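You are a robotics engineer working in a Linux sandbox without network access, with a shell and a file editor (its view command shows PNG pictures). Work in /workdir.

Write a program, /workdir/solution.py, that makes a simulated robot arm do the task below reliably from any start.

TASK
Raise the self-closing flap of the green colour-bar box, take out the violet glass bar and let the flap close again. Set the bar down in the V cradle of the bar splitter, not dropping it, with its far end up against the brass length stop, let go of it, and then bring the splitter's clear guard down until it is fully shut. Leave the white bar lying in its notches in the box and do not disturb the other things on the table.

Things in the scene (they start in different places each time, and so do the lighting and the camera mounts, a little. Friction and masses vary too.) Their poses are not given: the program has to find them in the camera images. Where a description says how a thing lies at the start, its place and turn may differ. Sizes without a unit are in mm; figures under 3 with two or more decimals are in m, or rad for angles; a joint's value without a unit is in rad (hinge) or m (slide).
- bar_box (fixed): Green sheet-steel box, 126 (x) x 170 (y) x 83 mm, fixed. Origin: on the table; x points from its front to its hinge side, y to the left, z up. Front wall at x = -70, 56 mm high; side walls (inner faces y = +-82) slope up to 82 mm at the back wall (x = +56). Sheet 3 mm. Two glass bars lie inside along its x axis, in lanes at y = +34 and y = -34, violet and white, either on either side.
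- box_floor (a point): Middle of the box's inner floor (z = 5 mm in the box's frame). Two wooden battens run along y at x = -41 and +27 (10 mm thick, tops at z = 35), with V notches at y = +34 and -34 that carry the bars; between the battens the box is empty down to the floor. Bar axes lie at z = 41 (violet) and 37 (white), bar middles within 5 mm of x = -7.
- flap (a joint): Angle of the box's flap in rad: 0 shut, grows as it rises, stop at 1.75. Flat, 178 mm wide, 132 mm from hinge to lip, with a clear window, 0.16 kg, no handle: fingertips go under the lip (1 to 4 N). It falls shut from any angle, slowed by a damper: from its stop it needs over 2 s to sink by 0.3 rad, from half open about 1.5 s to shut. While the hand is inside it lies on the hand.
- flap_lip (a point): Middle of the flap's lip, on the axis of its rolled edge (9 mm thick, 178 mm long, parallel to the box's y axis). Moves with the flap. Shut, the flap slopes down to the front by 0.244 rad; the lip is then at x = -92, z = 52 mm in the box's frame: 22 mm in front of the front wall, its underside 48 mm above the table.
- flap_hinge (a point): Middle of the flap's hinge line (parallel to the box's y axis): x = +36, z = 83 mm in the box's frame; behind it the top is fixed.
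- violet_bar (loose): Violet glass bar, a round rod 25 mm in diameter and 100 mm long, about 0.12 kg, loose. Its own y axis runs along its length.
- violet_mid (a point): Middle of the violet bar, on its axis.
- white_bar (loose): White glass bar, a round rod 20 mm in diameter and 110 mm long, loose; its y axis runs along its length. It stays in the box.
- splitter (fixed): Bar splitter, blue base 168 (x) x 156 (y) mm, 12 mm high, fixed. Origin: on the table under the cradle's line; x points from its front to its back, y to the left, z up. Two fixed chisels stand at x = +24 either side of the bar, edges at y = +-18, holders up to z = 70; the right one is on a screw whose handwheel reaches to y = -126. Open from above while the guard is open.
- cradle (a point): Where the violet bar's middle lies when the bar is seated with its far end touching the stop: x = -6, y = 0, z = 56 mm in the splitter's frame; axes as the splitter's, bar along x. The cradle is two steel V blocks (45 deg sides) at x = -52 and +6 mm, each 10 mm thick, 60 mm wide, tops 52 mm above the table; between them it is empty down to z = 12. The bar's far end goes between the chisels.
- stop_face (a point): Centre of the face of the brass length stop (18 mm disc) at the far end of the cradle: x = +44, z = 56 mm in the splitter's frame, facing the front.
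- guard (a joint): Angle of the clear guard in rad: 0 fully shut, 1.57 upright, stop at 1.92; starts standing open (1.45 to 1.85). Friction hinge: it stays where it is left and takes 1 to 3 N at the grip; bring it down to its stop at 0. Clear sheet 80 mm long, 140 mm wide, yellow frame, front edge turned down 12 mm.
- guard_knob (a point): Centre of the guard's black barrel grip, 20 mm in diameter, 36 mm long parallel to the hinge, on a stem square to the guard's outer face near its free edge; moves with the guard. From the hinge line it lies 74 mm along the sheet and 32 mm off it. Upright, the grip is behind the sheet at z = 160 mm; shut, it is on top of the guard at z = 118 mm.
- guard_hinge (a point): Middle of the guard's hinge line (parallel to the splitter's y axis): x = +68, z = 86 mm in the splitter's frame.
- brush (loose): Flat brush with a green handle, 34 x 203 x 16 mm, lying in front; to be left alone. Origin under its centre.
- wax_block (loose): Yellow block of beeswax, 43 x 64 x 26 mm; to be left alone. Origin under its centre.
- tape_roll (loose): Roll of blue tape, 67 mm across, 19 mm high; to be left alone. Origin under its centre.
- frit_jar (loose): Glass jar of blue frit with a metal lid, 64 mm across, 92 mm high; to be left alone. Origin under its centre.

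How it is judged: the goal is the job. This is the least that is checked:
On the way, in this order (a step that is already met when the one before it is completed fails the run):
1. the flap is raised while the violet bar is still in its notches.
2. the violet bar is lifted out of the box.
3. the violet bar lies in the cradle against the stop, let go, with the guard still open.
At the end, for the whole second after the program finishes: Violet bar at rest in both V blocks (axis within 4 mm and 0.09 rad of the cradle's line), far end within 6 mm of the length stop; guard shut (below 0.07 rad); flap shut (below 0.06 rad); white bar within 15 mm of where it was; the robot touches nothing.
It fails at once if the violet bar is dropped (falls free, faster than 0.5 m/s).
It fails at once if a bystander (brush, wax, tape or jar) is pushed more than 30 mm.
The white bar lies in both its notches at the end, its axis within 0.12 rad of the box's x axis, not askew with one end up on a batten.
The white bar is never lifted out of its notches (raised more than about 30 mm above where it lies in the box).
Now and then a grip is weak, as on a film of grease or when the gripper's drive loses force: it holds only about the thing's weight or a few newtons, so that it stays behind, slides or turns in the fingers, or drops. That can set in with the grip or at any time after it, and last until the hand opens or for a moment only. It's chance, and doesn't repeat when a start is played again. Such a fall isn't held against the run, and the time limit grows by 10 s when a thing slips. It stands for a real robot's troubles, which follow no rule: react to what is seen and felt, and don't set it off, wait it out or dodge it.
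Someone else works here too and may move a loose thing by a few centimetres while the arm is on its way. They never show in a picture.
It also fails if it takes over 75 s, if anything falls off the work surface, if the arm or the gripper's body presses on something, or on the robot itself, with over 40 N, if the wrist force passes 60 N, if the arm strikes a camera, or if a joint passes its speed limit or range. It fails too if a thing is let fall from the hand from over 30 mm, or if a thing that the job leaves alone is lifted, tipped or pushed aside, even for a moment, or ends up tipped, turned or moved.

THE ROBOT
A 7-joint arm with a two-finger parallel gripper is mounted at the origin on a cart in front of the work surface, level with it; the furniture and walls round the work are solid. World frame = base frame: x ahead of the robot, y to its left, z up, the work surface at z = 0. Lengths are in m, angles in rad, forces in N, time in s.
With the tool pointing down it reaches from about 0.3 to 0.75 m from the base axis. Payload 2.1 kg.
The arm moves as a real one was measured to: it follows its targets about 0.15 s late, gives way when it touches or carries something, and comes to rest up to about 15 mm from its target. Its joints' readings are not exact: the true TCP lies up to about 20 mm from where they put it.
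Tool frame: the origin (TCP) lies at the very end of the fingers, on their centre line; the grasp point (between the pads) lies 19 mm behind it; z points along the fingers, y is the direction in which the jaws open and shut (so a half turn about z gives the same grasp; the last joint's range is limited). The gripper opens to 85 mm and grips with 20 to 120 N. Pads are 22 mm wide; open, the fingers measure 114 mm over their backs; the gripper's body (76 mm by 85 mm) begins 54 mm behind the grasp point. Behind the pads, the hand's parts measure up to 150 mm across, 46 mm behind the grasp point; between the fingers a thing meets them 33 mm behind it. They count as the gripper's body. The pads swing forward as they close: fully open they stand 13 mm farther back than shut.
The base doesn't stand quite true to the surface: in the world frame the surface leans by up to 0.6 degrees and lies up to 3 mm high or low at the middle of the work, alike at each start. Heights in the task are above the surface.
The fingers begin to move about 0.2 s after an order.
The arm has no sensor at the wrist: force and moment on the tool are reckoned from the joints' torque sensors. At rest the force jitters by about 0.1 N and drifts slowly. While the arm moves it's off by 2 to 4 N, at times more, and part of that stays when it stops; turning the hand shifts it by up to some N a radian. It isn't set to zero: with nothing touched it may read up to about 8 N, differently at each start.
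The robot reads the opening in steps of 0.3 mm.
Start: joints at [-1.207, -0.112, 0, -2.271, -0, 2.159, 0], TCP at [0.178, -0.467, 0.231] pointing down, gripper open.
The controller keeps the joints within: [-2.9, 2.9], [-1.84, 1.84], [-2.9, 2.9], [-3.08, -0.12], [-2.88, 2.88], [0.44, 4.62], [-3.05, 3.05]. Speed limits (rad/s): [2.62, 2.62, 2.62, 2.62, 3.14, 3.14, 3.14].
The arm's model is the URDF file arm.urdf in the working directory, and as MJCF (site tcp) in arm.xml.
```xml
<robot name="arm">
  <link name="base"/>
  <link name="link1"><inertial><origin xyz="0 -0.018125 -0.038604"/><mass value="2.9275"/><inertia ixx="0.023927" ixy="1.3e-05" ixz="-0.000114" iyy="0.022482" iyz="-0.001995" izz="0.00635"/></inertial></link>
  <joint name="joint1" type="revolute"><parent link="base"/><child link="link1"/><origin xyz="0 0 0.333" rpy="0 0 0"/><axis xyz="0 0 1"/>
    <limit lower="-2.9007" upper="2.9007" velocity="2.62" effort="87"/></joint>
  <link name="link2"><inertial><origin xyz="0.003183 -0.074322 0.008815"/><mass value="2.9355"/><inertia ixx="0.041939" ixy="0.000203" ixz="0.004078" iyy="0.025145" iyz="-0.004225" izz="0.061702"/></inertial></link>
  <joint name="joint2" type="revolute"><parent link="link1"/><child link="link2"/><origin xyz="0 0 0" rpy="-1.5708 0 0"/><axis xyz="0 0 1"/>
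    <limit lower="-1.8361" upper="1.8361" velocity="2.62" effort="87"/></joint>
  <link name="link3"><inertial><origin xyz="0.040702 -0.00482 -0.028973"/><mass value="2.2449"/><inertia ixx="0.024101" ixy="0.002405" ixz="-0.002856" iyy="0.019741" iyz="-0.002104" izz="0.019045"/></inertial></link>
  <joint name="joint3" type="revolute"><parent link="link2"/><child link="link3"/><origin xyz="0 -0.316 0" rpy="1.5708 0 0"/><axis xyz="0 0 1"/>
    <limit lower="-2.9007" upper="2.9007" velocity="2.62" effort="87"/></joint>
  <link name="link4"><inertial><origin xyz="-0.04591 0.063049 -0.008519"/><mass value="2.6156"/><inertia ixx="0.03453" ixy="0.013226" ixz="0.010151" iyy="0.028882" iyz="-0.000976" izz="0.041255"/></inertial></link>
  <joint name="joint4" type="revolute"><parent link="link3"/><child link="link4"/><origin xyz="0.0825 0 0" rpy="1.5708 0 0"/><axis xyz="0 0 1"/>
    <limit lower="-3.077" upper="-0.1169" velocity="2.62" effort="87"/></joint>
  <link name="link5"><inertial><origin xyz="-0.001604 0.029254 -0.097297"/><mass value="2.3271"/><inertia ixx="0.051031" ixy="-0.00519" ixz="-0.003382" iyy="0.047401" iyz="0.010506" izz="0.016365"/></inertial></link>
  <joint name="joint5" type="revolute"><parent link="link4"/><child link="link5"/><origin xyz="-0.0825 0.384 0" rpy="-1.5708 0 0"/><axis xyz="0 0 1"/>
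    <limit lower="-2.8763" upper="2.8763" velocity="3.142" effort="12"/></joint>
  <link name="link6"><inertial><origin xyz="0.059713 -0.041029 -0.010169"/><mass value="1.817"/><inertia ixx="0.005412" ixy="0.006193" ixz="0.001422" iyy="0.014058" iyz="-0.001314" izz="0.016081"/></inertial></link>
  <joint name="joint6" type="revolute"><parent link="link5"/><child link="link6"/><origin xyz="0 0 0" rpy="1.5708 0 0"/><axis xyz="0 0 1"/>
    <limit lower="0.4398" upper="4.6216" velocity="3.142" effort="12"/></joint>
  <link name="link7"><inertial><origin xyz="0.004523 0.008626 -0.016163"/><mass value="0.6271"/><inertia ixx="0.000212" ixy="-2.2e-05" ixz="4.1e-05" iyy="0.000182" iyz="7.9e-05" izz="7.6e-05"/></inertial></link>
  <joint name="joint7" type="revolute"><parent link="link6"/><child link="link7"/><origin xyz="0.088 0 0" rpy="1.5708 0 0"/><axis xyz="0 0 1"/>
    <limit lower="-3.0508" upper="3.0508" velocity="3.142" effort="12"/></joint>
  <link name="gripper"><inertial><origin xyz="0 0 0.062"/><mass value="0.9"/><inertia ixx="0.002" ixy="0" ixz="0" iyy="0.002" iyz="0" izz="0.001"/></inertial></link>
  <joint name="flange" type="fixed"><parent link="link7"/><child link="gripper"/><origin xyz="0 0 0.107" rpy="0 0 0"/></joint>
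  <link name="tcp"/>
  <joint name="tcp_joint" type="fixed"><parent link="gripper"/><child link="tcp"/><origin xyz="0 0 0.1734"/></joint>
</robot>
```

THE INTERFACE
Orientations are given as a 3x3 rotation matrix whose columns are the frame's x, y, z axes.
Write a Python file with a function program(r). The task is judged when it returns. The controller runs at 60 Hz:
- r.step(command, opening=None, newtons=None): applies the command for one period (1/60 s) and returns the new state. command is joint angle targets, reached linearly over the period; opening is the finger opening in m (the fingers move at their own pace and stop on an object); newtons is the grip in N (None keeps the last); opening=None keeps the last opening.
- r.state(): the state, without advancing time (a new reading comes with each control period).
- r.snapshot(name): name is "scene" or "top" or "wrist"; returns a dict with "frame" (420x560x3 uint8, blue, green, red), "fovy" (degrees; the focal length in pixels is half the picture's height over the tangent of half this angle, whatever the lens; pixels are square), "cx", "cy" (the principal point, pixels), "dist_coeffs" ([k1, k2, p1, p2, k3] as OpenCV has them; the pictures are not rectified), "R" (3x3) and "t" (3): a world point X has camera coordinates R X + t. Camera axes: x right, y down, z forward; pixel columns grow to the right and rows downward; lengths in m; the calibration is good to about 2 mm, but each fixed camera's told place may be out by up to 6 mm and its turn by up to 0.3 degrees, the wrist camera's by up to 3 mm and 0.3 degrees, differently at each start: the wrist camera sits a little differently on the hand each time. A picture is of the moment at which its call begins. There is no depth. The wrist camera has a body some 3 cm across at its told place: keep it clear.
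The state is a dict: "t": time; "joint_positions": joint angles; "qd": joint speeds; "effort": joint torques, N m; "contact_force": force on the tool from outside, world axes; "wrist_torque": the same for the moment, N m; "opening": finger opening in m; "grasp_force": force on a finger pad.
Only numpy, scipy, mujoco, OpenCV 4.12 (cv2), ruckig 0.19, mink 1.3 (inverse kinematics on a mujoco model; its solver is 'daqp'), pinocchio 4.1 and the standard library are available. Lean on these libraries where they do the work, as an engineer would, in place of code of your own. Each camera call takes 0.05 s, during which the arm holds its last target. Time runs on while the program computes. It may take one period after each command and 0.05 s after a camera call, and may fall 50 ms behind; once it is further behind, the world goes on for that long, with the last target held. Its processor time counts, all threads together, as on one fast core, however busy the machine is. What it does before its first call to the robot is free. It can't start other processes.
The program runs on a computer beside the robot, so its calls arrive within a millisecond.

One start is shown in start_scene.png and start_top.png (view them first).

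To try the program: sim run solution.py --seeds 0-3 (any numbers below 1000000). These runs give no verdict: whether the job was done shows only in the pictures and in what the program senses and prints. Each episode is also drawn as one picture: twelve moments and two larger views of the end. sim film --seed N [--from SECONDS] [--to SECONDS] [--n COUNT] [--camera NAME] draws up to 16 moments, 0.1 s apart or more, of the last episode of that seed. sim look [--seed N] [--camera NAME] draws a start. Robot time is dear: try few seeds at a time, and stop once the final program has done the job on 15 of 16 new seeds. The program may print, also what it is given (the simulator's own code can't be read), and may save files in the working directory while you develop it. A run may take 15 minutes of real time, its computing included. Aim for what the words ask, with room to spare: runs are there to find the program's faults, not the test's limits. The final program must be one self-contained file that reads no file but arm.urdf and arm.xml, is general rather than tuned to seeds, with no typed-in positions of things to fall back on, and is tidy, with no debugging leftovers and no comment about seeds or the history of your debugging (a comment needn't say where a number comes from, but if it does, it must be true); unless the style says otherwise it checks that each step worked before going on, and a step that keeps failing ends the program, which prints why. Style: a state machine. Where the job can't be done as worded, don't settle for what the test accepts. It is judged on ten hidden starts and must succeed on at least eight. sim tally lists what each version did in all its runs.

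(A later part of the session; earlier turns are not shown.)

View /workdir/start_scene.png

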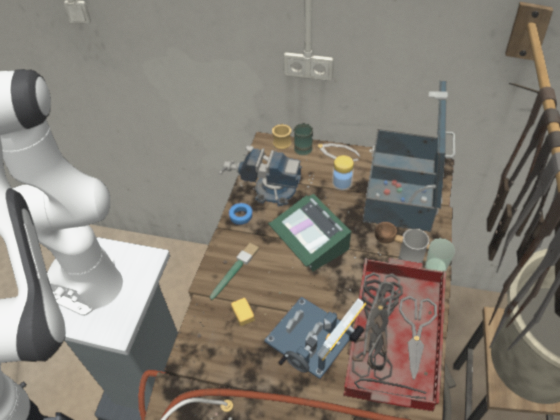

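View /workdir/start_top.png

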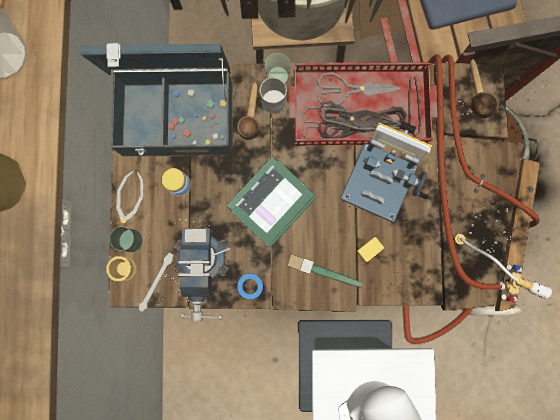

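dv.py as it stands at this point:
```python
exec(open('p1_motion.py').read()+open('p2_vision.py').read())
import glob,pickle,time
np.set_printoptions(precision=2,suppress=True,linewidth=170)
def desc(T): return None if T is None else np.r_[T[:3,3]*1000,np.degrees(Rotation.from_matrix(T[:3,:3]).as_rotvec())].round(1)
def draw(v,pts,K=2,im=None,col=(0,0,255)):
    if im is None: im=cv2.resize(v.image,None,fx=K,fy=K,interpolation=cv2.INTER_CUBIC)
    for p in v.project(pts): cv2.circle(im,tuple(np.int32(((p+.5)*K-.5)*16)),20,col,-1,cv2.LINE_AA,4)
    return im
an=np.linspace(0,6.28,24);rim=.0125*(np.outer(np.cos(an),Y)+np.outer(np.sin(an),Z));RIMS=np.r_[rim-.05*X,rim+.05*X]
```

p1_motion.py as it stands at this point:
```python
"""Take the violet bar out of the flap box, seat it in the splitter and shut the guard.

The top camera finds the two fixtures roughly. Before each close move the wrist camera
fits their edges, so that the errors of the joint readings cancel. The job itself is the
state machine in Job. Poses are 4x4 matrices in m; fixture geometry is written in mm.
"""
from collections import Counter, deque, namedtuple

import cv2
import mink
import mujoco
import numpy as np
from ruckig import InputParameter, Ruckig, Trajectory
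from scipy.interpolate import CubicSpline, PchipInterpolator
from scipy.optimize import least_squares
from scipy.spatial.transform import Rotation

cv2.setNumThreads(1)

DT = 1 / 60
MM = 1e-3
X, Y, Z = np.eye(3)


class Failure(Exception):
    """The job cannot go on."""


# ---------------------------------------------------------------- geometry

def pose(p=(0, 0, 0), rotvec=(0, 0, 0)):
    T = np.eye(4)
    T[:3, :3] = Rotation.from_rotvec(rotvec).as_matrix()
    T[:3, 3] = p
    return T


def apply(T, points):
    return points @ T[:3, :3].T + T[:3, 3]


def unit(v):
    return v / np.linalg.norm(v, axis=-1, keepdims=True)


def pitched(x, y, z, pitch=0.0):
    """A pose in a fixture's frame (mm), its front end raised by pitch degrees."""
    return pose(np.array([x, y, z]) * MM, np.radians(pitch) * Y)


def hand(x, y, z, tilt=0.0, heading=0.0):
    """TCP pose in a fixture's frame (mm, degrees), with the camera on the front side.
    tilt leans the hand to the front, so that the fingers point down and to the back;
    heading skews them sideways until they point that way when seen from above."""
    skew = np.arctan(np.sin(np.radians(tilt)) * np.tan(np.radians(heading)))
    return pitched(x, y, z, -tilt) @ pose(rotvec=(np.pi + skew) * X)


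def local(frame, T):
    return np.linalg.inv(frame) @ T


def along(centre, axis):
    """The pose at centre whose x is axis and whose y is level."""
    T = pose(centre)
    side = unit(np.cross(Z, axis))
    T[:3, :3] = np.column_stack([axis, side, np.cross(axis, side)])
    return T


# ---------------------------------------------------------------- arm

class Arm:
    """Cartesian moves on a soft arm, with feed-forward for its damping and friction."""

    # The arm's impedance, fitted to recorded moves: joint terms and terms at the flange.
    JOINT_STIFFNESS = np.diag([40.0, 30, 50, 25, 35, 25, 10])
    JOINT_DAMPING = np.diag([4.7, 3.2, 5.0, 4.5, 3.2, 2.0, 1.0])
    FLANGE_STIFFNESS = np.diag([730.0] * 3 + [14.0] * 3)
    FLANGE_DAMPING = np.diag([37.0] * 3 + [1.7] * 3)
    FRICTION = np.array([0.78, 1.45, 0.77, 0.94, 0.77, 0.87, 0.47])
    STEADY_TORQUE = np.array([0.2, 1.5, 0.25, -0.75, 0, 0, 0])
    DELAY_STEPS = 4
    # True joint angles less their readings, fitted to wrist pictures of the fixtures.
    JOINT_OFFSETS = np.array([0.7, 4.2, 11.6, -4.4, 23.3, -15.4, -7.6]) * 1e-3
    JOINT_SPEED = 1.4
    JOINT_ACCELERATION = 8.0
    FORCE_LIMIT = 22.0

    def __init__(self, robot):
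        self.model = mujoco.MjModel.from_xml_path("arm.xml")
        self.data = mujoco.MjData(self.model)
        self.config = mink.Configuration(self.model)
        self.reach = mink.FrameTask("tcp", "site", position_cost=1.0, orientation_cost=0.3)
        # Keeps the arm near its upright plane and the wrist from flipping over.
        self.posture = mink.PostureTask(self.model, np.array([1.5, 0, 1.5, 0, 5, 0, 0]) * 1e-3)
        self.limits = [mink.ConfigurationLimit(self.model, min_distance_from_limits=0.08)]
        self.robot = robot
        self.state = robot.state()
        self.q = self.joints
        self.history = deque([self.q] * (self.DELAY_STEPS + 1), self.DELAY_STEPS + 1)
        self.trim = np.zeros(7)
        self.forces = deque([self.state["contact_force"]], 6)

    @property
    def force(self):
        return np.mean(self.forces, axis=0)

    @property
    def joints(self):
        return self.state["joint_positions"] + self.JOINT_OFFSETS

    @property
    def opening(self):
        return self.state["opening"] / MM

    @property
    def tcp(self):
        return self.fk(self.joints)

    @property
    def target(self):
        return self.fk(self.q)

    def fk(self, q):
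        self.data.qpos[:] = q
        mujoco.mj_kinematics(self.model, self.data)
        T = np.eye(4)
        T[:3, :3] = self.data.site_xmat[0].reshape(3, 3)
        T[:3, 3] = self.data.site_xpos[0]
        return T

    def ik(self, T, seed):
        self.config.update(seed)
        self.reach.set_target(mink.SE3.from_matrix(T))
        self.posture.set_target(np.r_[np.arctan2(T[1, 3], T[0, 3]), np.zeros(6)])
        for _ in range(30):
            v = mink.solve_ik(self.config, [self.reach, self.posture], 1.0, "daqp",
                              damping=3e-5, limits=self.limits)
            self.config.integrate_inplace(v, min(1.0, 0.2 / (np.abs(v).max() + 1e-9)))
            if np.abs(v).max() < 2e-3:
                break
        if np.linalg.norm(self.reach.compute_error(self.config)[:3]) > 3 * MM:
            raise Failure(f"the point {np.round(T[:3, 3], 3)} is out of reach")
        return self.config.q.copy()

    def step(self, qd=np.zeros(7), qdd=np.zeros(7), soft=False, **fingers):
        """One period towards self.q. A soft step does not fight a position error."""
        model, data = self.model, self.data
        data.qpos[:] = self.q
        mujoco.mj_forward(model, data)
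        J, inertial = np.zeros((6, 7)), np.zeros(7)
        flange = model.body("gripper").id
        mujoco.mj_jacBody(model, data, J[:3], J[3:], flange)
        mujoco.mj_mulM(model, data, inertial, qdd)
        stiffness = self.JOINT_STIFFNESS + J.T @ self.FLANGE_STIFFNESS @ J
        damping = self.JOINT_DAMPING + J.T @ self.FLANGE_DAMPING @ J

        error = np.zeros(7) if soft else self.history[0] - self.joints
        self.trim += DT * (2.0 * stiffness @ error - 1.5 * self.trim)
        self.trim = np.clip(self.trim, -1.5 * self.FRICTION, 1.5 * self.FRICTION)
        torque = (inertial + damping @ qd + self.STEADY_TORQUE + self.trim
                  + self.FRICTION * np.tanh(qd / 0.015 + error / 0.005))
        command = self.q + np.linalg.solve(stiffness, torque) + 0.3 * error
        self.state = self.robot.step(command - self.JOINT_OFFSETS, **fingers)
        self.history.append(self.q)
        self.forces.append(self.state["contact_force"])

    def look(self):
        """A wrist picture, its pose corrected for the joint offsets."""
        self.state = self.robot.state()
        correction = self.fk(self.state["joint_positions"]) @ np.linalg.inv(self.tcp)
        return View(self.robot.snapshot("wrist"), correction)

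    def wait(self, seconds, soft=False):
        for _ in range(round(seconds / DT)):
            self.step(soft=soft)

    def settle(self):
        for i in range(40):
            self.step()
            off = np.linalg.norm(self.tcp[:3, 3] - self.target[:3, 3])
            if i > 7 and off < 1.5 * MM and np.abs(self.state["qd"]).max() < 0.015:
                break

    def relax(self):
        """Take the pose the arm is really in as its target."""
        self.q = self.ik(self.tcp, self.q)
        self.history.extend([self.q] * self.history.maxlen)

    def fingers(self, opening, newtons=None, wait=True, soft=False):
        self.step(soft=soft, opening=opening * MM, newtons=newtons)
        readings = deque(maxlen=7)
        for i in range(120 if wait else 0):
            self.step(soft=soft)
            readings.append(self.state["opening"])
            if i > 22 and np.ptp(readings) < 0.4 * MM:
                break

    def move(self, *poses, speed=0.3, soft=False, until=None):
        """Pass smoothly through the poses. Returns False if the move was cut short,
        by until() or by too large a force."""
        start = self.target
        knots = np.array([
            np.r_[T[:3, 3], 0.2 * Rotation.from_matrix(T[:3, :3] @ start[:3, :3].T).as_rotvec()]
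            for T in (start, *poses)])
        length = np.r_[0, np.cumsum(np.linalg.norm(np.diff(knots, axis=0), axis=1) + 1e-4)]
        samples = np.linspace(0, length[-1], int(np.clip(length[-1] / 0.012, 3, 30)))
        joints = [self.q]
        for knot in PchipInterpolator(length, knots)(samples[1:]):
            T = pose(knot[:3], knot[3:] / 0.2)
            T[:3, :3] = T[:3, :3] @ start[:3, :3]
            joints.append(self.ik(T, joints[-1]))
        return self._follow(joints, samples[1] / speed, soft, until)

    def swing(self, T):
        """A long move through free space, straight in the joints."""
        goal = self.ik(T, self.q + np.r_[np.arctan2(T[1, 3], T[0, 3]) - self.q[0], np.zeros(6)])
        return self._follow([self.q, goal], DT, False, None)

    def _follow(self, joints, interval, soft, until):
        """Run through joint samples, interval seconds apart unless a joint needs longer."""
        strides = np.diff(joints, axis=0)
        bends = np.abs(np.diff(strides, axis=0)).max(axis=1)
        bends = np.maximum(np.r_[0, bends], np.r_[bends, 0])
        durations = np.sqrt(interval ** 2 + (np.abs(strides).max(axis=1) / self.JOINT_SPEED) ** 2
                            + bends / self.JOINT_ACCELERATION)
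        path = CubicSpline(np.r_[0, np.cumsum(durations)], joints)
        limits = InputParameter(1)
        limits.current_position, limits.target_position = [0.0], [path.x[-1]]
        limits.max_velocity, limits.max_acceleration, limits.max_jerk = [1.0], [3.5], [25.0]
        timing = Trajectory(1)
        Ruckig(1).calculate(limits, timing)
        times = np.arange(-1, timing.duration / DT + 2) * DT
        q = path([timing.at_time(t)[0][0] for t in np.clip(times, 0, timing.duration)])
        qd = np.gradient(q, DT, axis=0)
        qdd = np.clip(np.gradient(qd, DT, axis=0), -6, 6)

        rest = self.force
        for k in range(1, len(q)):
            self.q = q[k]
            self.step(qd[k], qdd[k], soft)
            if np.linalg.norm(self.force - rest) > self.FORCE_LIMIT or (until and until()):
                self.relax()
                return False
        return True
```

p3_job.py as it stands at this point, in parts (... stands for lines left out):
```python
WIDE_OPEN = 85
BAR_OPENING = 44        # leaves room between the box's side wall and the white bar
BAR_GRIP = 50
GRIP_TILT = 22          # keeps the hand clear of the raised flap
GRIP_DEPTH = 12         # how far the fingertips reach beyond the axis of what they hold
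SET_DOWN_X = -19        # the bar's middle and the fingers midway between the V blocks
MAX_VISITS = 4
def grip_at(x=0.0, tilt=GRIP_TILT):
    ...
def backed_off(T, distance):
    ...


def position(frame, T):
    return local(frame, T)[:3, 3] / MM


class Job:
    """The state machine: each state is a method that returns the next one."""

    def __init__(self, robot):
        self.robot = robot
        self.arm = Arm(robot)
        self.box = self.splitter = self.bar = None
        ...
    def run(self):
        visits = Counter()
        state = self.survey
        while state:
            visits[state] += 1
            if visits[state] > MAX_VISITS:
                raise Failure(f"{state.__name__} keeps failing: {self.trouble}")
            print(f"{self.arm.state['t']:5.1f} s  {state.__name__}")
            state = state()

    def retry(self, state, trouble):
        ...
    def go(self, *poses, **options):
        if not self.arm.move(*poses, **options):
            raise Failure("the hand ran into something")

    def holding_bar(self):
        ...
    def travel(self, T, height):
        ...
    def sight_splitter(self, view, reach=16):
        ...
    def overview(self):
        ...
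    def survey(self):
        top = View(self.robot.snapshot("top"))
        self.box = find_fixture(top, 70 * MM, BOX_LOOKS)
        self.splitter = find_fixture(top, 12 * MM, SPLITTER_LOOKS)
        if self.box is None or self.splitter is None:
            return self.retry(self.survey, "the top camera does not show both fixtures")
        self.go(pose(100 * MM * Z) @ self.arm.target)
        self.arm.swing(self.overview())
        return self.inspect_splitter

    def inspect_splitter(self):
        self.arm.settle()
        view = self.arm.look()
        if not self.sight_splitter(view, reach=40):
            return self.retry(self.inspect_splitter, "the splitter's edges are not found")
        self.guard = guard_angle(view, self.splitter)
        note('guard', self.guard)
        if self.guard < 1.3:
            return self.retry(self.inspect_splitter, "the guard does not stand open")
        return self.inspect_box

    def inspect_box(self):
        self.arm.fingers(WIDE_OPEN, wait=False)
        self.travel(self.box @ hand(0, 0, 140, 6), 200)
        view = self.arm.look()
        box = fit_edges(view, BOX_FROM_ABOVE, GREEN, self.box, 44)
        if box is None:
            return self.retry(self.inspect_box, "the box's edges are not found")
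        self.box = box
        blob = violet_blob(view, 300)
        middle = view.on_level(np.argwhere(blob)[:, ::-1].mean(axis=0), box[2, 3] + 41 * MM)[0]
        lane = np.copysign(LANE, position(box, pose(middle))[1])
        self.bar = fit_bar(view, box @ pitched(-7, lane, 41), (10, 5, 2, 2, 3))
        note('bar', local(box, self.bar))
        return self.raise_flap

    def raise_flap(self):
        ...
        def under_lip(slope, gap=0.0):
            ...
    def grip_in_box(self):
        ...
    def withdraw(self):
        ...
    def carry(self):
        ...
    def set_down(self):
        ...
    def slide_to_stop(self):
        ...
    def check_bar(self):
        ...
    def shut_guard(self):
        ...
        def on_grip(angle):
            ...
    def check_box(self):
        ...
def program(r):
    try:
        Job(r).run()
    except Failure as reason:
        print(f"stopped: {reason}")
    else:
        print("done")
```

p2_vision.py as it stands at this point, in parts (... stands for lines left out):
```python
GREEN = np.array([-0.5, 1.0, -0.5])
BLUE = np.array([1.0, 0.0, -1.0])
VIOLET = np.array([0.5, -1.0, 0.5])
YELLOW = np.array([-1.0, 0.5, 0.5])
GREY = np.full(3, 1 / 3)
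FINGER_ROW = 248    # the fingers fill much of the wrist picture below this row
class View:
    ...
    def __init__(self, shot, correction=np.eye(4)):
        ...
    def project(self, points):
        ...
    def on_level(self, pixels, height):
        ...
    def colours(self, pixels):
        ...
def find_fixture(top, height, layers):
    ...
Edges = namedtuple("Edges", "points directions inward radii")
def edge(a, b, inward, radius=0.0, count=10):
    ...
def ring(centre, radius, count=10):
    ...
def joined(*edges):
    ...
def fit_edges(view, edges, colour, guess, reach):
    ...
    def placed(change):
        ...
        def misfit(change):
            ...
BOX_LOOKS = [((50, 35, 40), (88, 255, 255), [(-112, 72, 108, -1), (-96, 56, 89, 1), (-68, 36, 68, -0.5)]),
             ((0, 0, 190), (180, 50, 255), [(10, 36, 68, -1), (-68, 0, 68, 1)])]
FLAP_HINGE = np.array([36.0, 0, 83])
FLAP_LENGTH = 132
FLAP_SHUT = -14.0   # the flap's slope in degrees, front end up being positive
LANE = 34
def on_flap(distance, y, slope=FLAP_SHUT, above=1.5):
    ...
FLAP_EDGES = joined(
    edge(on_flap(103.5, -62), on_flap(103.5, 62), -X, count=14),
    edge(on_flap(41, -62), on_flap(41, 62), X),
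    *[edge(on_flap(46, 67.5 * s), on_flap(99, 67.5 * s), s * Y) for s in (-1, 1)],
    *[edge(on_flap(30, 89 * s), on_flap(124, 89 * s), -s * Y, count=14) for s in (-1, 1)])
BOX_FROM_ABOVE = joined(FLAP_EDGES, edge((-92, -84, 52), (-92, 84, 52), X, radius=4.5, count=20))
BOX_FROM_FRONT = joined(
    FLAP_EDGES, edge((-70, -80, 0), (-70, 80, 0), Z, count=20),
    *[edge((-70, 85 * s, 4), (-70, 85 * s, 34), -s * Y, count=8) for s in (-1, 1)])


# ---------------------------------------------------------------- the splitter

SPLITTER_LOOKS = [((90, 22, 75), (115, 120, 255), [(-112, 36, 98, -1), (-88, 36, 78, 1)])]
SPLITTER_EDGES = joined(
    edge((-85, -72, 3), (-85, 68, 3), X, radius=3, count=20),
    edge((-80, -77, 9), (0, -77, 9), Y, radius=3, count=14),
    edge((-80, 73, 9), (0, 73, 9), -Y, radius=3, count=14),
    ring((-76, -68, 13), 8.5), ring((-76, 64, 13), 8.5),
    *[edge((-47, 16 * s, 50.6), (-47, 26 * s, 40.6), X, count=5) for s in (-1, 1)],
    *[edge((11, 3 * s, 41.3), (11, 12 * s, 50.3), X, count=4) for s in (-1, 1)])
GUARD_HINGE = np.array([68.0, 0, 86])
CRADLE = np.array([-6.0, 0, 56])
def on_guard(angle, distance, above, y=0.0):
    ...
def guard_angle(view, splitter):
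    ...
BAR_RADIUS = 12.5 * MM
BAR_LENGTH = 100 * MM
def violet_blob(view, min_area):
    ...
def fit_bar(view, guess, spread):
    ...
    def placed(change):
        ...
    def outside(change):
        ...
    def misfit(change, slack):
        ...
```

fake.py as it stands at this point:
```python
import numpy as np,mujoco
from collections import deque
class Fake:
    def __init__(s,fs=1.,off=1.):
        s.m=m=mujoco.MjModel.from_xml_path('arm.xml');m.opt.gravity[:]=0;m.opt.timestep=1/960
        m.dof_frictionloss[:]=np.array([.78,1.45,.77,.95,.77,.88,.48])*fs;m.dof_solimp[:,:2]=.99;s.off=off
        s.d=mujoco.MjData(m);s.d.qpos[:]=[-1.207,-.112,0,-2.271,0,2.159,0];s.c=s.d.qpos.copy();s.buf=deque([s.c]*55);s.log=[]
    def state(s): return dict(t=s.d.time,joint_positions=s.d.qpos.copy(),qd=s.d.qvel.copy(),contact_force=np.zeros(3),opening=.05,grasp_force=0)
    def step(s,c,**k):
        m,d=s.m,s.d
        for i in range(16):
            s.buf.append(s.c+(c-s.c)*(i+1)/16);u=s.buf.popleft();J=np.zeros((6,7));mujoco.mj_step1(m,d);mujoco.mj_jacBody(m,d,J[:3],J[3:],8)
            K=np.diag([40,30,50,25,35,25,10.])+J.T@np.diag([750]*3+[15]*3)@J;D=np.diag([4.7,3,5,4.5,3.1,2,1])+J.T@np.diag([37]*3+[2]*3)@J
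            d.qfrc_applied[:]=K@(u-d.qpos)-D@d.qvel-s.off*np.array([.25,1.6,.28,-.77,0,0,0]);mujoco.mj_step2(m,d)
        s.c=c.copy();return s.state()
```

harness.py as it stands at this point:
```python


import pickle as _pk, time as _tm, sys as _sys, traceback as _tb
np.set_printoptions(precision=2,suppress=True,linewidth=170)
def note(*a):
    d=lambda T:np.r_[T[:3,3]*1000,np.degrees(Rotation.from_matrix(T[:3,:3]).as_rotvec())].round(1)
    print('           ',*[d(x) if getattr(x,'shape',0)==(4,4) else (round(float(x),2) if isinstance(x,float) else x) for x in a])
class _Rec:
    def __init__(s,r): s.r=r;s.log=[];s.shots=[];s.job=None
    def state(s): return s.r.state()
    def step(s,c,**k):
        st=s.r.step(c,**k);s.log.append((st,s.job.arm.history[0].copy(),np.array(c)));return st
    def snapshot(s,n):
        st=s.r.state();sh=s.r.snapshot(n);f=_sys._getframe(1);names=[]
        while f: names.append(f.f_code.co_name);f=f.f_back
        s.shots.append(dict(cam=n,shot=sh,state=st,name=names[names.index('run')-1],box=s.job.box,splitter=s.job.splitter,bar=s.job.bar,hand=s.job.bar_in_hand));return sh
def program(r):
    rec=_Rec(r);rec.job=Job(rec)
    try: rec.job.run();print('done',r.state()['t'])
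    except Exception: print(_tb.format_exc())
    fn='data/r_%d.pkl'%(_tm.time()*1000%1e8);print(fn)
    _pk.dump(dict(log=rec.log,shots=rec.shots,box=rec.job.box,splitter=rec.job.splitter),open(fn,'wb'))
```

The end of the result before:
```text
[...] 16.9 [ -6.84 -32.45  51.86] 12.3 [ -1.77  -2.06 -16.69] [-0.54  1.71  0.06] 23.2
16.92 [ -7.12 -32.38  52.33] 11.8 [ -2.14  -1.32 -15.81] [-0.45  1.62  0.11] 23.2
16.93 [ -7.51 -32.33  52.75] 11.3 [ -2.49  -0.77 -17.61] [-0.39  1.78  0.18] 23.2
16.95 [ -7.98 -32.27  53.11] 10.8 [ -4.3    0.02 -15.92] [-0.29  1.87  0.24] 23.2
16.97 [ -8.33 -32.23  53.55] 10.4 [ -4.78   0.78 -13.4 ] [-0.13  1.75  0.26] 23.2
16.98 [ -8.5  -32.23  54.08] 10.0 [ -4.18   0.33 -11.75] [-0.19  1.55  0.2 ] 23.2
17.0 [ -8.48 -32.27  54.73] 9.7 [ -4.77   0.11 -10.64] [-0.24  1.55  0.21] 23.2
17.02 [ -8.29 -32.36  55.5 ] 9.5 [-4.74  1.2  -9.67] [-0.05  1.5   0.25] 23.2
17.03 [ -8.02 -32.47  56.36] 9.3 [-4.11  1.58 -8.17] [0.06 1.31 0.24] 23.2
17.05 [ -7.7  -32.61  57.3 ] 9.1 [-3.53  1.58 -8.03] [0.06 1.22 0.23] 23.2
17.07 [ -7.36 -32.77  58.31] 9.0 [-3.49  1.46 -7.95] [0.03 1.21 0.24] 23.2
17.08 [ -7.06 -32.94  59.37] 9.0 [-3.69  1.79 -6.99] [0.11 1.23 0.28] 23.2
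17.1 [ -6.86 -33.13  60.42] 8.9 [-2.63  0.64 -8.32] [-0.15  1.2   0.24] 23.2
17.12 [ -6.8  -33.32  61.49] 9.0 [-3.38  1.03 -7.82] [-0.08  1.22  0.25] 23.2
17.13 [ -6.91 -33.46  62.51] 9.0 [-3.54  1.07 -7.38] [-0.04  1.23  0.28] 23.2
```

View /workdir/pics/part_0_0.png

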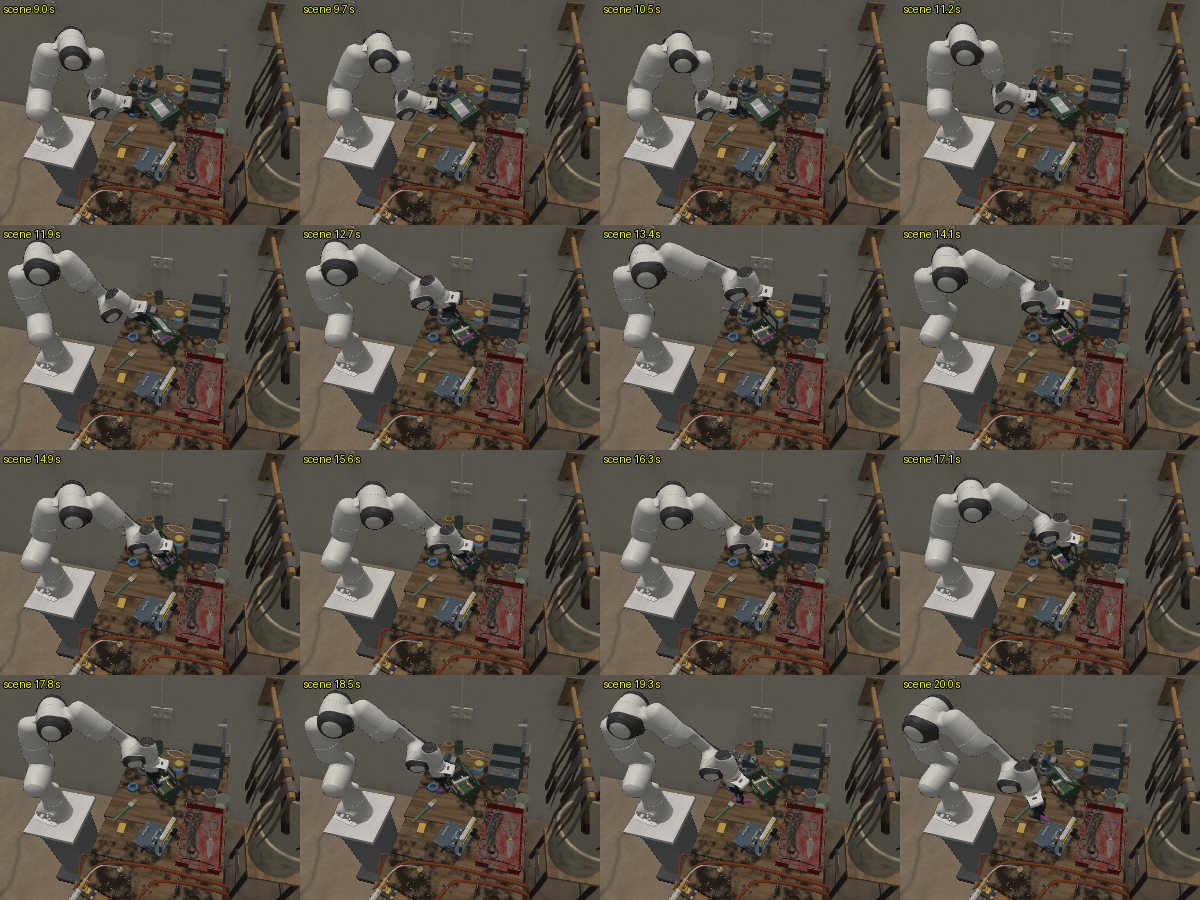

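```bash
cd /workdir; python3 - <<'E'
s=open('p1_motion.py').read()
s=s.replace("np.array([0.2, 1.5, 0.25, -0.75, 0, 0, 0])","np.array([-0.2, -1.5, -0.25, 0.75, 0, 0, 0])")
a=s.index("    def fingers(");b=s.index("    def move(")
s=s[:a]+'''    def set_fingers(self, opening, newtons=None):
        """Order an opening (mm) without waiting for it."""
        self.step(opening=opening * MM, newtons=newtons)

    def work_fingers(self, opening, newtons=None):
        """Grip or let go gently, and wait until the fingers have stopped."""
        start = self.opening
        readings = deque(maxlen=8)
        for i in range(150):
            ordered = start + np.clip(opening - start, -1.2 * i, 1.2 * i)
            self.step(soft=True, opening=ordered * MM, newtons=newtons)
            readings.append(self.opening)
            if i > 22 and np.ptp(readings) < 0.4:
                break
        self.step(soft=True, opening=opening * MM)

    def press(self, T, newtons):
        """Creep towards T until something pushes back, then ease off. True on contact."""
        self.wait(0.1)
        start, rest = self.tcp[:3, 3], self.force
        way = unit(T[:3, 3] - start)

        def pushed_back():
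            return (rest - self.force) @ way > newtons

        if not self.move(T, speed=0.02, soft=True, until=pushed_back):
            return True
        self.wait(0.15, soft=True)
        stalled = pushed_back() or (T[:3, 3] - self.tcp[:3, 3]) @ way > 3 * MM
        self.relax()
        return stalled

'''+s[b:]
open('p1_motion.py','w').write(s)
s=open('p2_vision.py').read()
s+='''

def locate_bar(view, height):
    """The pose of a bar that lies anyhow at about height, pointing away from the robot."""
    blob = violet_blob(view, 300)
    if blob is None:
        return None
    points = view.on_level(np.argwhere(blob)[::4, ::-1], height)
    centre = points.mean(axis=0)
    axis = np.linalg.svd(points - centre, full_matrices=False)[2][0]
    return fit_bar(view, along(centre, axis * np.sign(axis @ centre)), (30, 20, 20, 20, 20))
'''
open('p2_vision.py','w').write(s)
E
sed -i 's/-s.off\*np.array/+s.off*np.array/' fake.py
cat > p3_job.py <<'E'


# ---------------------------------------------------------------- the job

WIDE_OPEN = 85
BAR_OPENING = 44        # leaves room between the box's side wall and the white bar
BAR_GRIP = 50
LIGHT_GRIP = 20
GRIP_TILT = 22          # keeps the hand clear of the raised flap
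FINGERTIP_RANGE = (-27.5, -15.0)    # where along the splitter the TCP clears both V blocks
MAX_VISITS = 4


def grip_at(tilt=GRIP_TILT, depth=12):
    """The TCP in the frame of a round thing, the fingertips depth mm beyond its axis."""
    return hand(0, 0, 0, tilt) @ pose(depth * MM * Z)


def backed_off(T, distance):
    return T @ pose(-distance * MM * Z)


def raised(T, distance):
    return pose(distance * MM * Z) @ T


def position(frame, T):
    return local(frame, T)[:3, 3] / MM


def slant(frame, bar):
    """The angle in degrees between a bar and the frame's x axis."""
    return np.degrees(np.arccos(min(1.0, abs(frame[:3, 0] @ bar[:3, 0]))))


class Job:
    """The state machine: each state is a method that returns the next one."""

    def __init__(self, robot):
        self.robot = robot
        self.arm = Arm(robot)
        self.box = self.splitter = self.bar = None
        self.hold = None        # the TCP in the bar's frame while the bar is gripped
        self.trouble = None

    def run(self):
        visits = Counter()
        state = self.survey
        while state:
            visits[state] += 1
            if visits[state] > MAX_VISITS:
                raise Failure(f"{state.__name__} keeps failing: {self.trouble}")
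            print(f"{self.arm.state['t']:5.1f} s  {state.__name__}")
            state = state()

    # ---- helpers

    def retry(self, state, trouble):
        self.trouble = trouble
        print(f"         {trouble}")
        return state

    def go(self, *poses, **options):
        if not self.arm.move(*poses, **options):
            raise Failure("the hand ran into something")

    def travel(self, T, height):
        """Go to T, crossing over no lower than height (mm), and come to rest."""
        ends = (self.arm.target, T)
        far = np.linalg.norm(ends[0][:2, 3] - ends[1][:2, 3]) > 30 * MM
        over = [raised(end, height - end[2, 3] / MM) for end in ends
                if far and end[2, 3] / MM < height - 10]
        self.go(*over, T, speed=0.4)
        self.arm.settle()

    def holding_bar(self):
        return 20 < self.arm.opening < 30

    def grip_bar(self):
        """Close on the bar, a second time if the grip feels weak. True if it is held."""
        self.arm.work_fingers(0, BAR_GRIP)
        note('grip', self.arm.opening, self.arm.state['grasp_force'])
        if self.holding_bar() and self.arm.state["grasp_force"] < 0.5 * BAR_GRIP:
            print("         the grip feels weak")
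            self.arm.work_fingers(BAR_OPENING)
            self.arm.work_fingers(0, BAR_GRIP)
        return self.holding_bar()

    def sight_splitter(self, view, reach=16):
        found = fit_edges(view, SPLITTER_EDGES, BLUE, self.splitter, reach)
        if found is not None:
            self.splitter = found
        else:
            note('SPLITTER NOT SIGHTED')
        return found is not None

    def in_cradle(self, bar):
        x, y, z = position(self.splitter, bar) - CRADLE
        return -38 < x < 4 and abs(y) < 3.5 and abs(z) < 5 and slant(self.splitter, bar) < 5

    def in_box(self, bar):
        x, y, _ = position(self.box, bar)
        return -90 < x < 56 and abs(y) < 85

    def over_splitter(self):
        return self.splitter @ hand(35, 0, 235, 10)

    def between_fixtures(self, height):
        """A frame like the fixtures' own, midway between their fronts."""
        frames = (self.box @ pitched(-40, -89, height), self.splitter @ pitched(-40, 76, height))
        return along(sum(T[:3, 3] for T in frames) / 2, unit(sum(T[:3, 0] for T in frames)))

    # ---- finding things

    def survey(self):
        top = View(self.robot.snapshot("top"))
        self.box = find_fixture(top, 70 * MM, BOX_LOOKS)
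        self.splitter = find_fixture(top, 12 * MM, SPLITTER_LOOKS)
        if self.box is None or self.splitter is None:
            return self.retry(self.survey, "the top camera does not show both fixtures")
        self.go(raised(self.arm.target, 100))
        if not self.arm.swing(self.over_splitter()):
            raise Failure("the arm ran into something")
        return self.inspect_splitter

    def inspect_splitter(self):
        self.arm.settle()
        view = self.arm.look()
        if not self.sight_splitter(view, reach=40):
            return self.retry(self.inspect_splitter, "the splitter's edges are not found")
        note('guard', guard_angle(view, self.splitter))
        if guard_angle(view, self.splitter) < 1.3:
            return self.retry(self.inspect_splitter, "the guard does not stand open")
        return self.inspect_box

    def inspect_box(self):
        self.travel(self.box @ hand(0, 0, 140, 6), 200)
        box = fit_edges(self.arm.look(), BOX_FROM_ABOVE, GREEN, self.box, 40)
        if box is None:
            return self.retry(self.inspect_box, "the box's edges are not found")
        self.box = box
        return self.raise_flap

    # ---- getting the bar out

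    def raise_flap(self):
        # A bar that has slipped may stick out under the flap: hook the lip beside it.
        y = 0.0
        if self.bar is not None and position(self.box, self.bar)[0] < -20:
            y = -np.copysign(50, position(self.box, self.bar)[1])
        # Leaning this far, the hand has to lie in the arm's own upright plane.
        outward = self.box[:3, :3].T @ apply(self.box, on_flap(FLAP_LENGTH, y) * MM)
        heading = np.degrees(np.arctan2(outward[1], outward[0]))

        def under_lip(slope, gap=0.0):
            """The lip lies on the fingers' upper side, 19 mm from their tips."""
            tilt = np.interp(slope, (10, 82), (46, GRIP_TILT))
            fade = np.interp(slope, (50, 82), (1, 0))
            lip = on_flap(FLAP_LENGTH, y * fade, slope, above=0)
            tips = lip - pitched(0, 0, 0, -tilt)[:3, :3] @ [15.5 + gap, 0, 19]
            return hand(*tips, tilt, heading * fade)

        self.arm.set_fingers(0, LIGHT_GRIP)
        self.go(self.box @ hand(-70, y, 130, 20, heading), self.box @ hand(-120, y, 85, 46, heading))
        self.arm.settle()
        near = fit_edges(self.arm.look(), BOX_FROM_FRONT, GREEN, self.box, 24)
        if near is None:
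            note('NEAR FAILED')
            near = self.box
        note('near', local(self.box, near))
        hooked = under_lip(FLAP_SHUT, gap=4)
        if not self.arm.move(near @ pitched(-24, 0, 22) @ hooked, near @ hooked, speed=0.09):
            self.go(self.box @ hand(-125, y, 85, 46, heading))
            return self.retry(self.raise_flap, "the way under the lip is blocked")
        self.arm.wait(0.1)
        self.go(*[(near if slope < 30 else self.box) @ under_lip(slope)
                  for slope in np.linspace(-8, 82, 7)], speed=0.14)
        self.arm.wait(0.1)
        return self.grip_in_box

    def grip_in_box(self):
        view = self.arm.look()
        if not flap_is_up(view, self.box):
            return self.retry(self.raise_flap, "the flap did not come up")
        bar = locate_bar(view, self.box[2, 3] + 41 * MM)
        if bar is None or not self.in_box(bar):
            return self.retry(self.find_bar, "the violet bar is not in the box")
        note('bar free', local(self.box, bar))
        x, y, z = position(self.box, bar)
        if abs(abs(y) - LANE) < 4 and abs(z - 41) < 10 and x > -20 and slant(self.box, bar) < 8:
            notched = fit_bar(view, self.box @ pitched(x, np.copysign(LANE, y), 41), (10, 2, 0.5, 0.5, 0.5))
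            bar = bar if notched is None else notched
        note('bar', local(self.box, bar))
        if slant(self.box, bar) > 40:
            raise Failure("the bar lies across the box, where the fingers cannot take it")
        self.bar = bar
        pitch = np.degrees(np.arcsin(-bar[2, 0]))
        self.hold = grip_at(GRIP_TILT + np.clip(pitch, 0, 12))
        grip = bar @ self.hold

        self.arm.set_fingers(BAR_OPENING)
        arrived = self.arm.move(backed_off(grip, 75), backed_off(grip, 40), grip, speed=0.22)
        self.arm.wait(0.15)
        if arrived and self.grip_bar():
            note('at', position(bar, self.arm.tcp))
            return self.withdraw
        self.arm.work_fingers(BAR_OPENING)
        self.go(backed_off(grip, 70), self.box @ hand(-140, y, 130, 12), speed=0.15)
        return self.retry(self.find_bar, "the fingers missed the bar")

    def withdraw(self):
        # The bar's far end lies under the fixed top, so it leaves front end first.
        x0, y, z0 = position(self.box, self.bar)
        path = [(-6, 51, 8), (-8, 65, 13), (-32, 73, 13), (-75, 98, 13), (-150, 105, 10)]
        poses = [self.box @ pitched(x, y, z, pitch) for x, z, pitch in path
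                 if x < x0 + 15 and z > z0 + 6]
        self.go(*[T @ self.hold for T in (raised(self.bar, 4), *poses)], speed=0.14)
        if not self.holding_bar():
            return self.retry(self.find_bar, "the bar slipped out of the fingers")
        return self.carry

    # ---- seating the bar

    def carry(self):
        self.arm.move(self.splitter @ pitched(-70, 0, 108, 8) @ self.hold,
                      self.splitter @ pitched(-19, 0, 102) @ self.hold,
                      speed=0.25, until=lambda: not self.holding_bar())
        self.arm.settle()
        if not self.holding_bar():
            return self.retry(self.find_bar, "the bar slipped out of the fingers")
        return self.set_down

    def set_down(self):
        view = self.arm.look()
        if not self.sight_splitter(view):
            return self.retry(self.carry, "the splitter's edges are not found")
        expected = self.arm.tcp @ np.linalg.inv(self.hold)
        bar = fit_bar(view, expected, (20, 3, 6, 20, 1))
        if bar is None:
            return self.retry(self.put_aside, "the bar is not where it was gripped")
        note('in hand', local(expected, bar))
        self.hold = local(bar, self.arm.tcp)
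        x = min(FINGERTIP_RANGE[1] - self.hold[0, 3] / MM, -12)
        tilt = np.degrees(np.arcsin(self.hold[0, 2]))
        if x < -36 or x + self.hold[0, 3] / MM < FINGERTIP_RANGE[0] or not -8 < tilt < 38:
            return self.retry(self.put_aside, "the bar has shifted too far in the fingers")

        def at(z):
            return self.splitter @ pitched(x, 0, z) @ self.hold

        self.arm.move(at(88), at(CRADLE[2] + 6), speed=0.07)
        touched = self.arm.press(at(CRADLE[2] - 7), 3.5)
        self.bar = self.arm.tcp @ np.linalg.inv(self.hold)
        note('down', touched, local(self.splitter, self.bar))
        if self.holding_bar() and position(self.splitter, self.bar)[2] > CRADLE[2] + 5:
            self.go(at(102), speed=0.1)
            self.arm.settle()
            return self.retry(self.set_down, "the bar came down on something above the cradle")
        self.arm.work_fingers(BAR_OPENING)
        return self.check_bar

    def check_bar(self):
        view = self.arm.look()
        self.sight_splitter(view)
        bar = fit_bar(view, self.splitter @ pitched(position(self.splitter, self.bar)[0], 0, CRADLE[2]),
                      (15, 4, 2, 4, 4))
        note('seated', None if bar is None else local(self.splitter, bar))
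        if bar is None or not self.in_cradle(bar):
            return self.retry(self.find_bar, "the bar does not lie in the cradle")
        self.bar = bar
        if position(self.splitter, bar)[0] < CRADLE[0] - 2.0:
            self.trouble = "the bar does not reach the stop"
            return self.slide_to_stop
        self.go(backed_off(self.arm.target, 50), self.splitter @ hand(-15, 0, 200, 10),
                self.over_splitter())
        return self.inspect_guard

    def slide_to_stop(self):
        """Take the bar farther to the front and slide it along the V blocks to the stop."""
        x = position(self.splitter, self.bar)[0]
        grip = grip_at()
        grip = self.splitter @ pitched(FINGERTIP_RANGE[0] - grip[0, 3] / MM, 0, CRADLE[2]) @ grip
        self.go(grip, speed=0.08)
        self.arm.settle()
        self.arm.work_fingers(0, LIGHT_GRIP)
        self.arm.relax()
        start = self.arm.tcp
        room = np.ptp(FINGERTIP_RANGE) + 2
        stroke = CRADLE[0] - x + 6 if CRADLE[0] - x < room else room
        touched = self.arm.press(pose(self.splitter[:3, :3] @ [stroke, 0, -1] * MM) @ start, 4.0)
        note('slid', touched, position(self.splitter, self.arm.tcp) - position(self.splitter, start), CRADLE[0] - x)
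        self.bar = pose(self.arm.tcp[:3, 3] - start[:3, 3]) @ self.bar
        self.arm.work_fingers(BAR_OPENING)
        return self.check_bar

    # ---- the guard

    def inspect_guard(self):
        self.arm.settle()
        view = self.arm.look()
        self.sight_splitter(view)
        self.guard = guard_angle(view, self.splitter)
        note('guard', self.guard)
        return self.shut_guard

    def shut_guard(self):
        """Hold the barrel grip by its ends, so that it can turn between the pads."""
        def on_grip(angle):
            tilt = np.interp(angle, (0, 1.9), (18, 8))
            return self.splitter @ pitched(*on_guard(angle, 74, 32)) @ grip_at(tilt)

        grip = on_grip(self.guard)
        self.arm.set_fingers(58)
        self.go(backed_off(grip, 45), grip, speed=0.15)
        self.arm.settle()
        self.arm.work_fingers(0, LIGHT_GRIP)
        note('knob', self.arm.opening, self.arm.state['grasp_force'])
        shut = False
        if 31 < self.arm.opening < 41:
            if self.guard > 0.15:
                self.arm.move(*map(on_grip, np.linspace(self.guard, 0.08, 8)[1:]), speed=0.09)
            shut = self.arm.press(on_grip(-0.12), 7.0)
            note('shut', shut, local(on_grip(0), self.arm.tcp), self.arm.opening)
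        self.arm.look()
        self.arm.work_fingers(58)
        self.arm.set_fingers(WIDE_OPEN)
        self.go(backed_off(self.arm.target, 40), self.splitter @ hand(-30, 0, 195, 15))
        self.arm.settle()
        view = self.arm.look()
        self.sight_splitter(view)
        note('guard', guard_angle(view, self.splitter))
        return self.check_box

    def check_box(self):
        self.travel(self.box @ hand(0, 0, 160, 10), 180)
        box = fit_edges(self.arm.look(), BOX_FROM_ABOVE, GREEN, self.box, 20)
        note('box', local(self.box, box))
        return None

    # ---- after a slip

    def put_aside(self):
        """Lay the bar on the table between the fixtures, to grip it afresh."""
        bar = self.between_fixtures(0)
        tilt = np.clip(np.degrees(np.arcsin(self.hold[0, 2])), -10, 25)
        grip = bar @ grip_at(tilt)
        self.travel(raised(grip, 110), 150)
        rest = self.arm.force
        self.arm.move(raised(grip, 13), speed=0.04, until=lambda: (self.arm.force - rest)[2] > 6)
        self.arm.work_fingers(60)
        return self.find_bar

    def find_bar(self):
        self.go(raised(self.arm.target, 30))
        self.arm.set_fingers(WIDE_OPEN)
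        self.travel(self.between_fixtures(250) @ hand(0, 0, 0), 220)
        for view in (self.arm.look(), View(self.robot.snapshot("top")), View(self.robot.snapshot("scene"))):
            bar = locate_bar(view, 30 * MM)
            if bar is not None:
                self.bar = bar
                note('found', local(self.box, bar), local(self.splitter, bar))
                return self.raise_flap if self.in_box(bar) else self.grip_loose
        return self.retry(self.find_bar, "no camera shows the violet bar")

    def grip_loose(self):
        level = along(self.bar[:3, 3], unit(self.bar[:3, 0] * [1, 1, 0]))
        self.travel(level @ hand(10, 0, 130, 6), 200)
        bar = locate_bar(self.arm.look(), self.bar[2, 3])
        if bar is None or self.in_box(bar):
            return self.retry(self.find_bar, "the bar is not where it was seen")
        self.bar = bar
        self.hold = grip_at(tilt=10, depth=9)
        self.arm.set_fingers(BAR_OPENING)
        if self.in_cradle(bar):
            self.go(self.splitter @ hand(-35, 0, 90, GRIP_TILT))
            return self.slide_to_stop
        grip = bar @ self.hold
        self.arm.move(backed_off(grip, 60), backed_off(grip, 10), speed=0.12)
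        self.arm.press(grip, 5.0)
        if not self.grip_bar():
            self.arm.work_fingers(BAR_OPENING)
            return self.retry(self.find_bar, "the fingers missed the bar")
        self.go(raised(self.arm.target, 115 - bar[2, 3] / MM), speed=0.15)
        return self.carry


def program(r):
    try:
        Job(r).run()
    except Failure as reason:
        print(f"stopped: {reason}")
    else:
        print("done")
E
python3 - <<'E'
s=open('p2_vision.py').read()
s=s.replace('''

# ---------------------------------------------------------------- the splitter''','''

def flap_is_up(view, box):
    """True if the box's green floor shows where the shut flap's bright window would be."""
    floor = np.array([[(x, y, 5) for y in (-8, 0, 8)] for x in (-25, -15, -5)]) * MM
    return np.median(view.colours(view.project(apply(box, floor))) @ GREEN) > 18


# ---------------------------------------------------------------- the splitter''')
open('p2_vision.py','w').write(s)
E
sed -i 's/hand=s.job.bar_in_hand/hand=s.job.hold/' harness.py
cat > mk.sh <<'E'
cat p1_motion.py p2_vision.py p3_job.py harness.py > dev.py
E
sh mk.sh; sim run dev.py --seeds 0-1
```

```text
seed 0: ran (42.55 s, 0.35 s of it while the program computed)
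  peaks (forces smoothed over 0.04 s; joint_speed as a share of its limit): {'wrist_N': 12.15, 'joint_speed': 0.53}
  printed:
      0.0 s  survey
      2.5 s  inspect_splitter
                guard 1.75
      2.6 s  inspect_box
      4.8 s  raise_flap
                near [-1.2 -0.2  4.2  0.1 -2.  -0.3]
     11.9 s  grip_in_box
                bar free [ -4.3 -35.3  32.8  -0.1  -5.1   0.5]
                bar [ -6.  -34.4  40.9  -0.    0.   -0. ]
                grip 23.21 48.93
                at [  5.48  -1.12 -11.75]
     14.3 s  withdraw
     16.7 s  carry
     19.5 s  set_down
                in hand [ 0.1  2.2 -1.9 -0.  -0.1  0. ]
                down True [-20.3   0.8  53.8  -0.    0.1   0.2]
     22.1 s  check_bar
                seated [-20.    0.6  53.8   0.    0.2  -0.1]
     22.1 s  slide_to_stop
                slid True [ 7.53  0.04 -0.05] 13.97
     25.1 s  check_bar
                seated [-10.5   0.5  53.8  -0.    0.5   0. ]
     25.1 s  slide_to_stop
                slid True [ 5.46  0.04 -0.03] 4.5
     27.9 s  check_bar
                seated [-3.6  0.5 54.1  0.   0.5 -0. ]
     30.8 s  inspect_guard
                guard 1.75
     30.9 s  shut_guard
                knob 35.49 22.16
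                shut True [-3.8  1.   0.7  0.1  0.1 -0.3] 35.49
                guard 0.06
     39.0 s  check_box
                box [-0.1 -0.1  0.2  0.   0.  -0. ]
    done 41.1667
    data/r_24032567.pkl
seed 1: ran (34.41 s, 0.38 s of it while the program computed)
  peaks (forces smoothed over 0.04 s; joint_speed as a share of its limit): {'wrist_N': 13.11, 'joint_speed': 0.54}
  printed:
      0.0 s  survey
      2.6 s  inspect_splitter
                guard 1.7
      2.7 s  inspect_box
      5.1 s  raise_flap
                near [-0.9  0.6  4.6  0.1 -2.  -0.3]
     12.8 s  grip_in_box
                bar free [ -4.4 -35.4  32.7  -0.1  -6.6   0.6]
                bar [ -6.1 -34.5  40.9  -0.    0.   -0. ]
                grip 23.21 49.03
                at [  5.53   1.64 -12.22]
     15.2 s  withdraw
     17.5 s  carry
     21.1 s  set_down
                in hand [-0.5 -1.2  0.1  0.   0.7 -0.1]
                down True [-21.    0.6  55.1  -0.    0.1   0.1]
     23.6 s  check_bar
                seated [-20.2   0.4  54.6  -0.    0.4  -0.1]
     23.6 s  slide_to_stop
                slid True [ 0.14  0.04 -0.12] 14.2
     26.1 s  check_bar
                seated [-20.2   0.4  54.6   0.    0.8  -0. ]
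     26.1 s  slide_to_stop
                slid True [ 0.21  0.02 -0.13] 14.19
     28.5 s  check_bar
                seated [-20.    0.4  54.6   0.    0.9  -0. ]
     28.5 s  slide_to_stop
                slid True [ 0.2   0.02 -0.13] 14.05
     30.8 s  check_bar
                seated [-19.9   0.4  54.6   0.    0.9   0.1]
     30.8 s  slide_to_stop
                slid True [ 0.21  0.02 -0.12] 13.85
    Traceback (most recent call last):
      File "/workdir/dev.py", line 951, in program
        try: rec.job.run();print('done',r.state()['t'])
             ~~~~~~~~~~~^^
      File "/workdir/dev.py", line 591, in run
        raise Failure(f"{state.__name__} keeps failing: {self.trouble}")
    program.Failure: check_bar keeps failing: the bar does not reach the stop
    
    data/r_24019917.pkl
seed 0 drawn, picture: /workdir/pics/film_13_0.png
seed 1 drawn, picture: /workdir/pics/film_13_1.png
2 run
```

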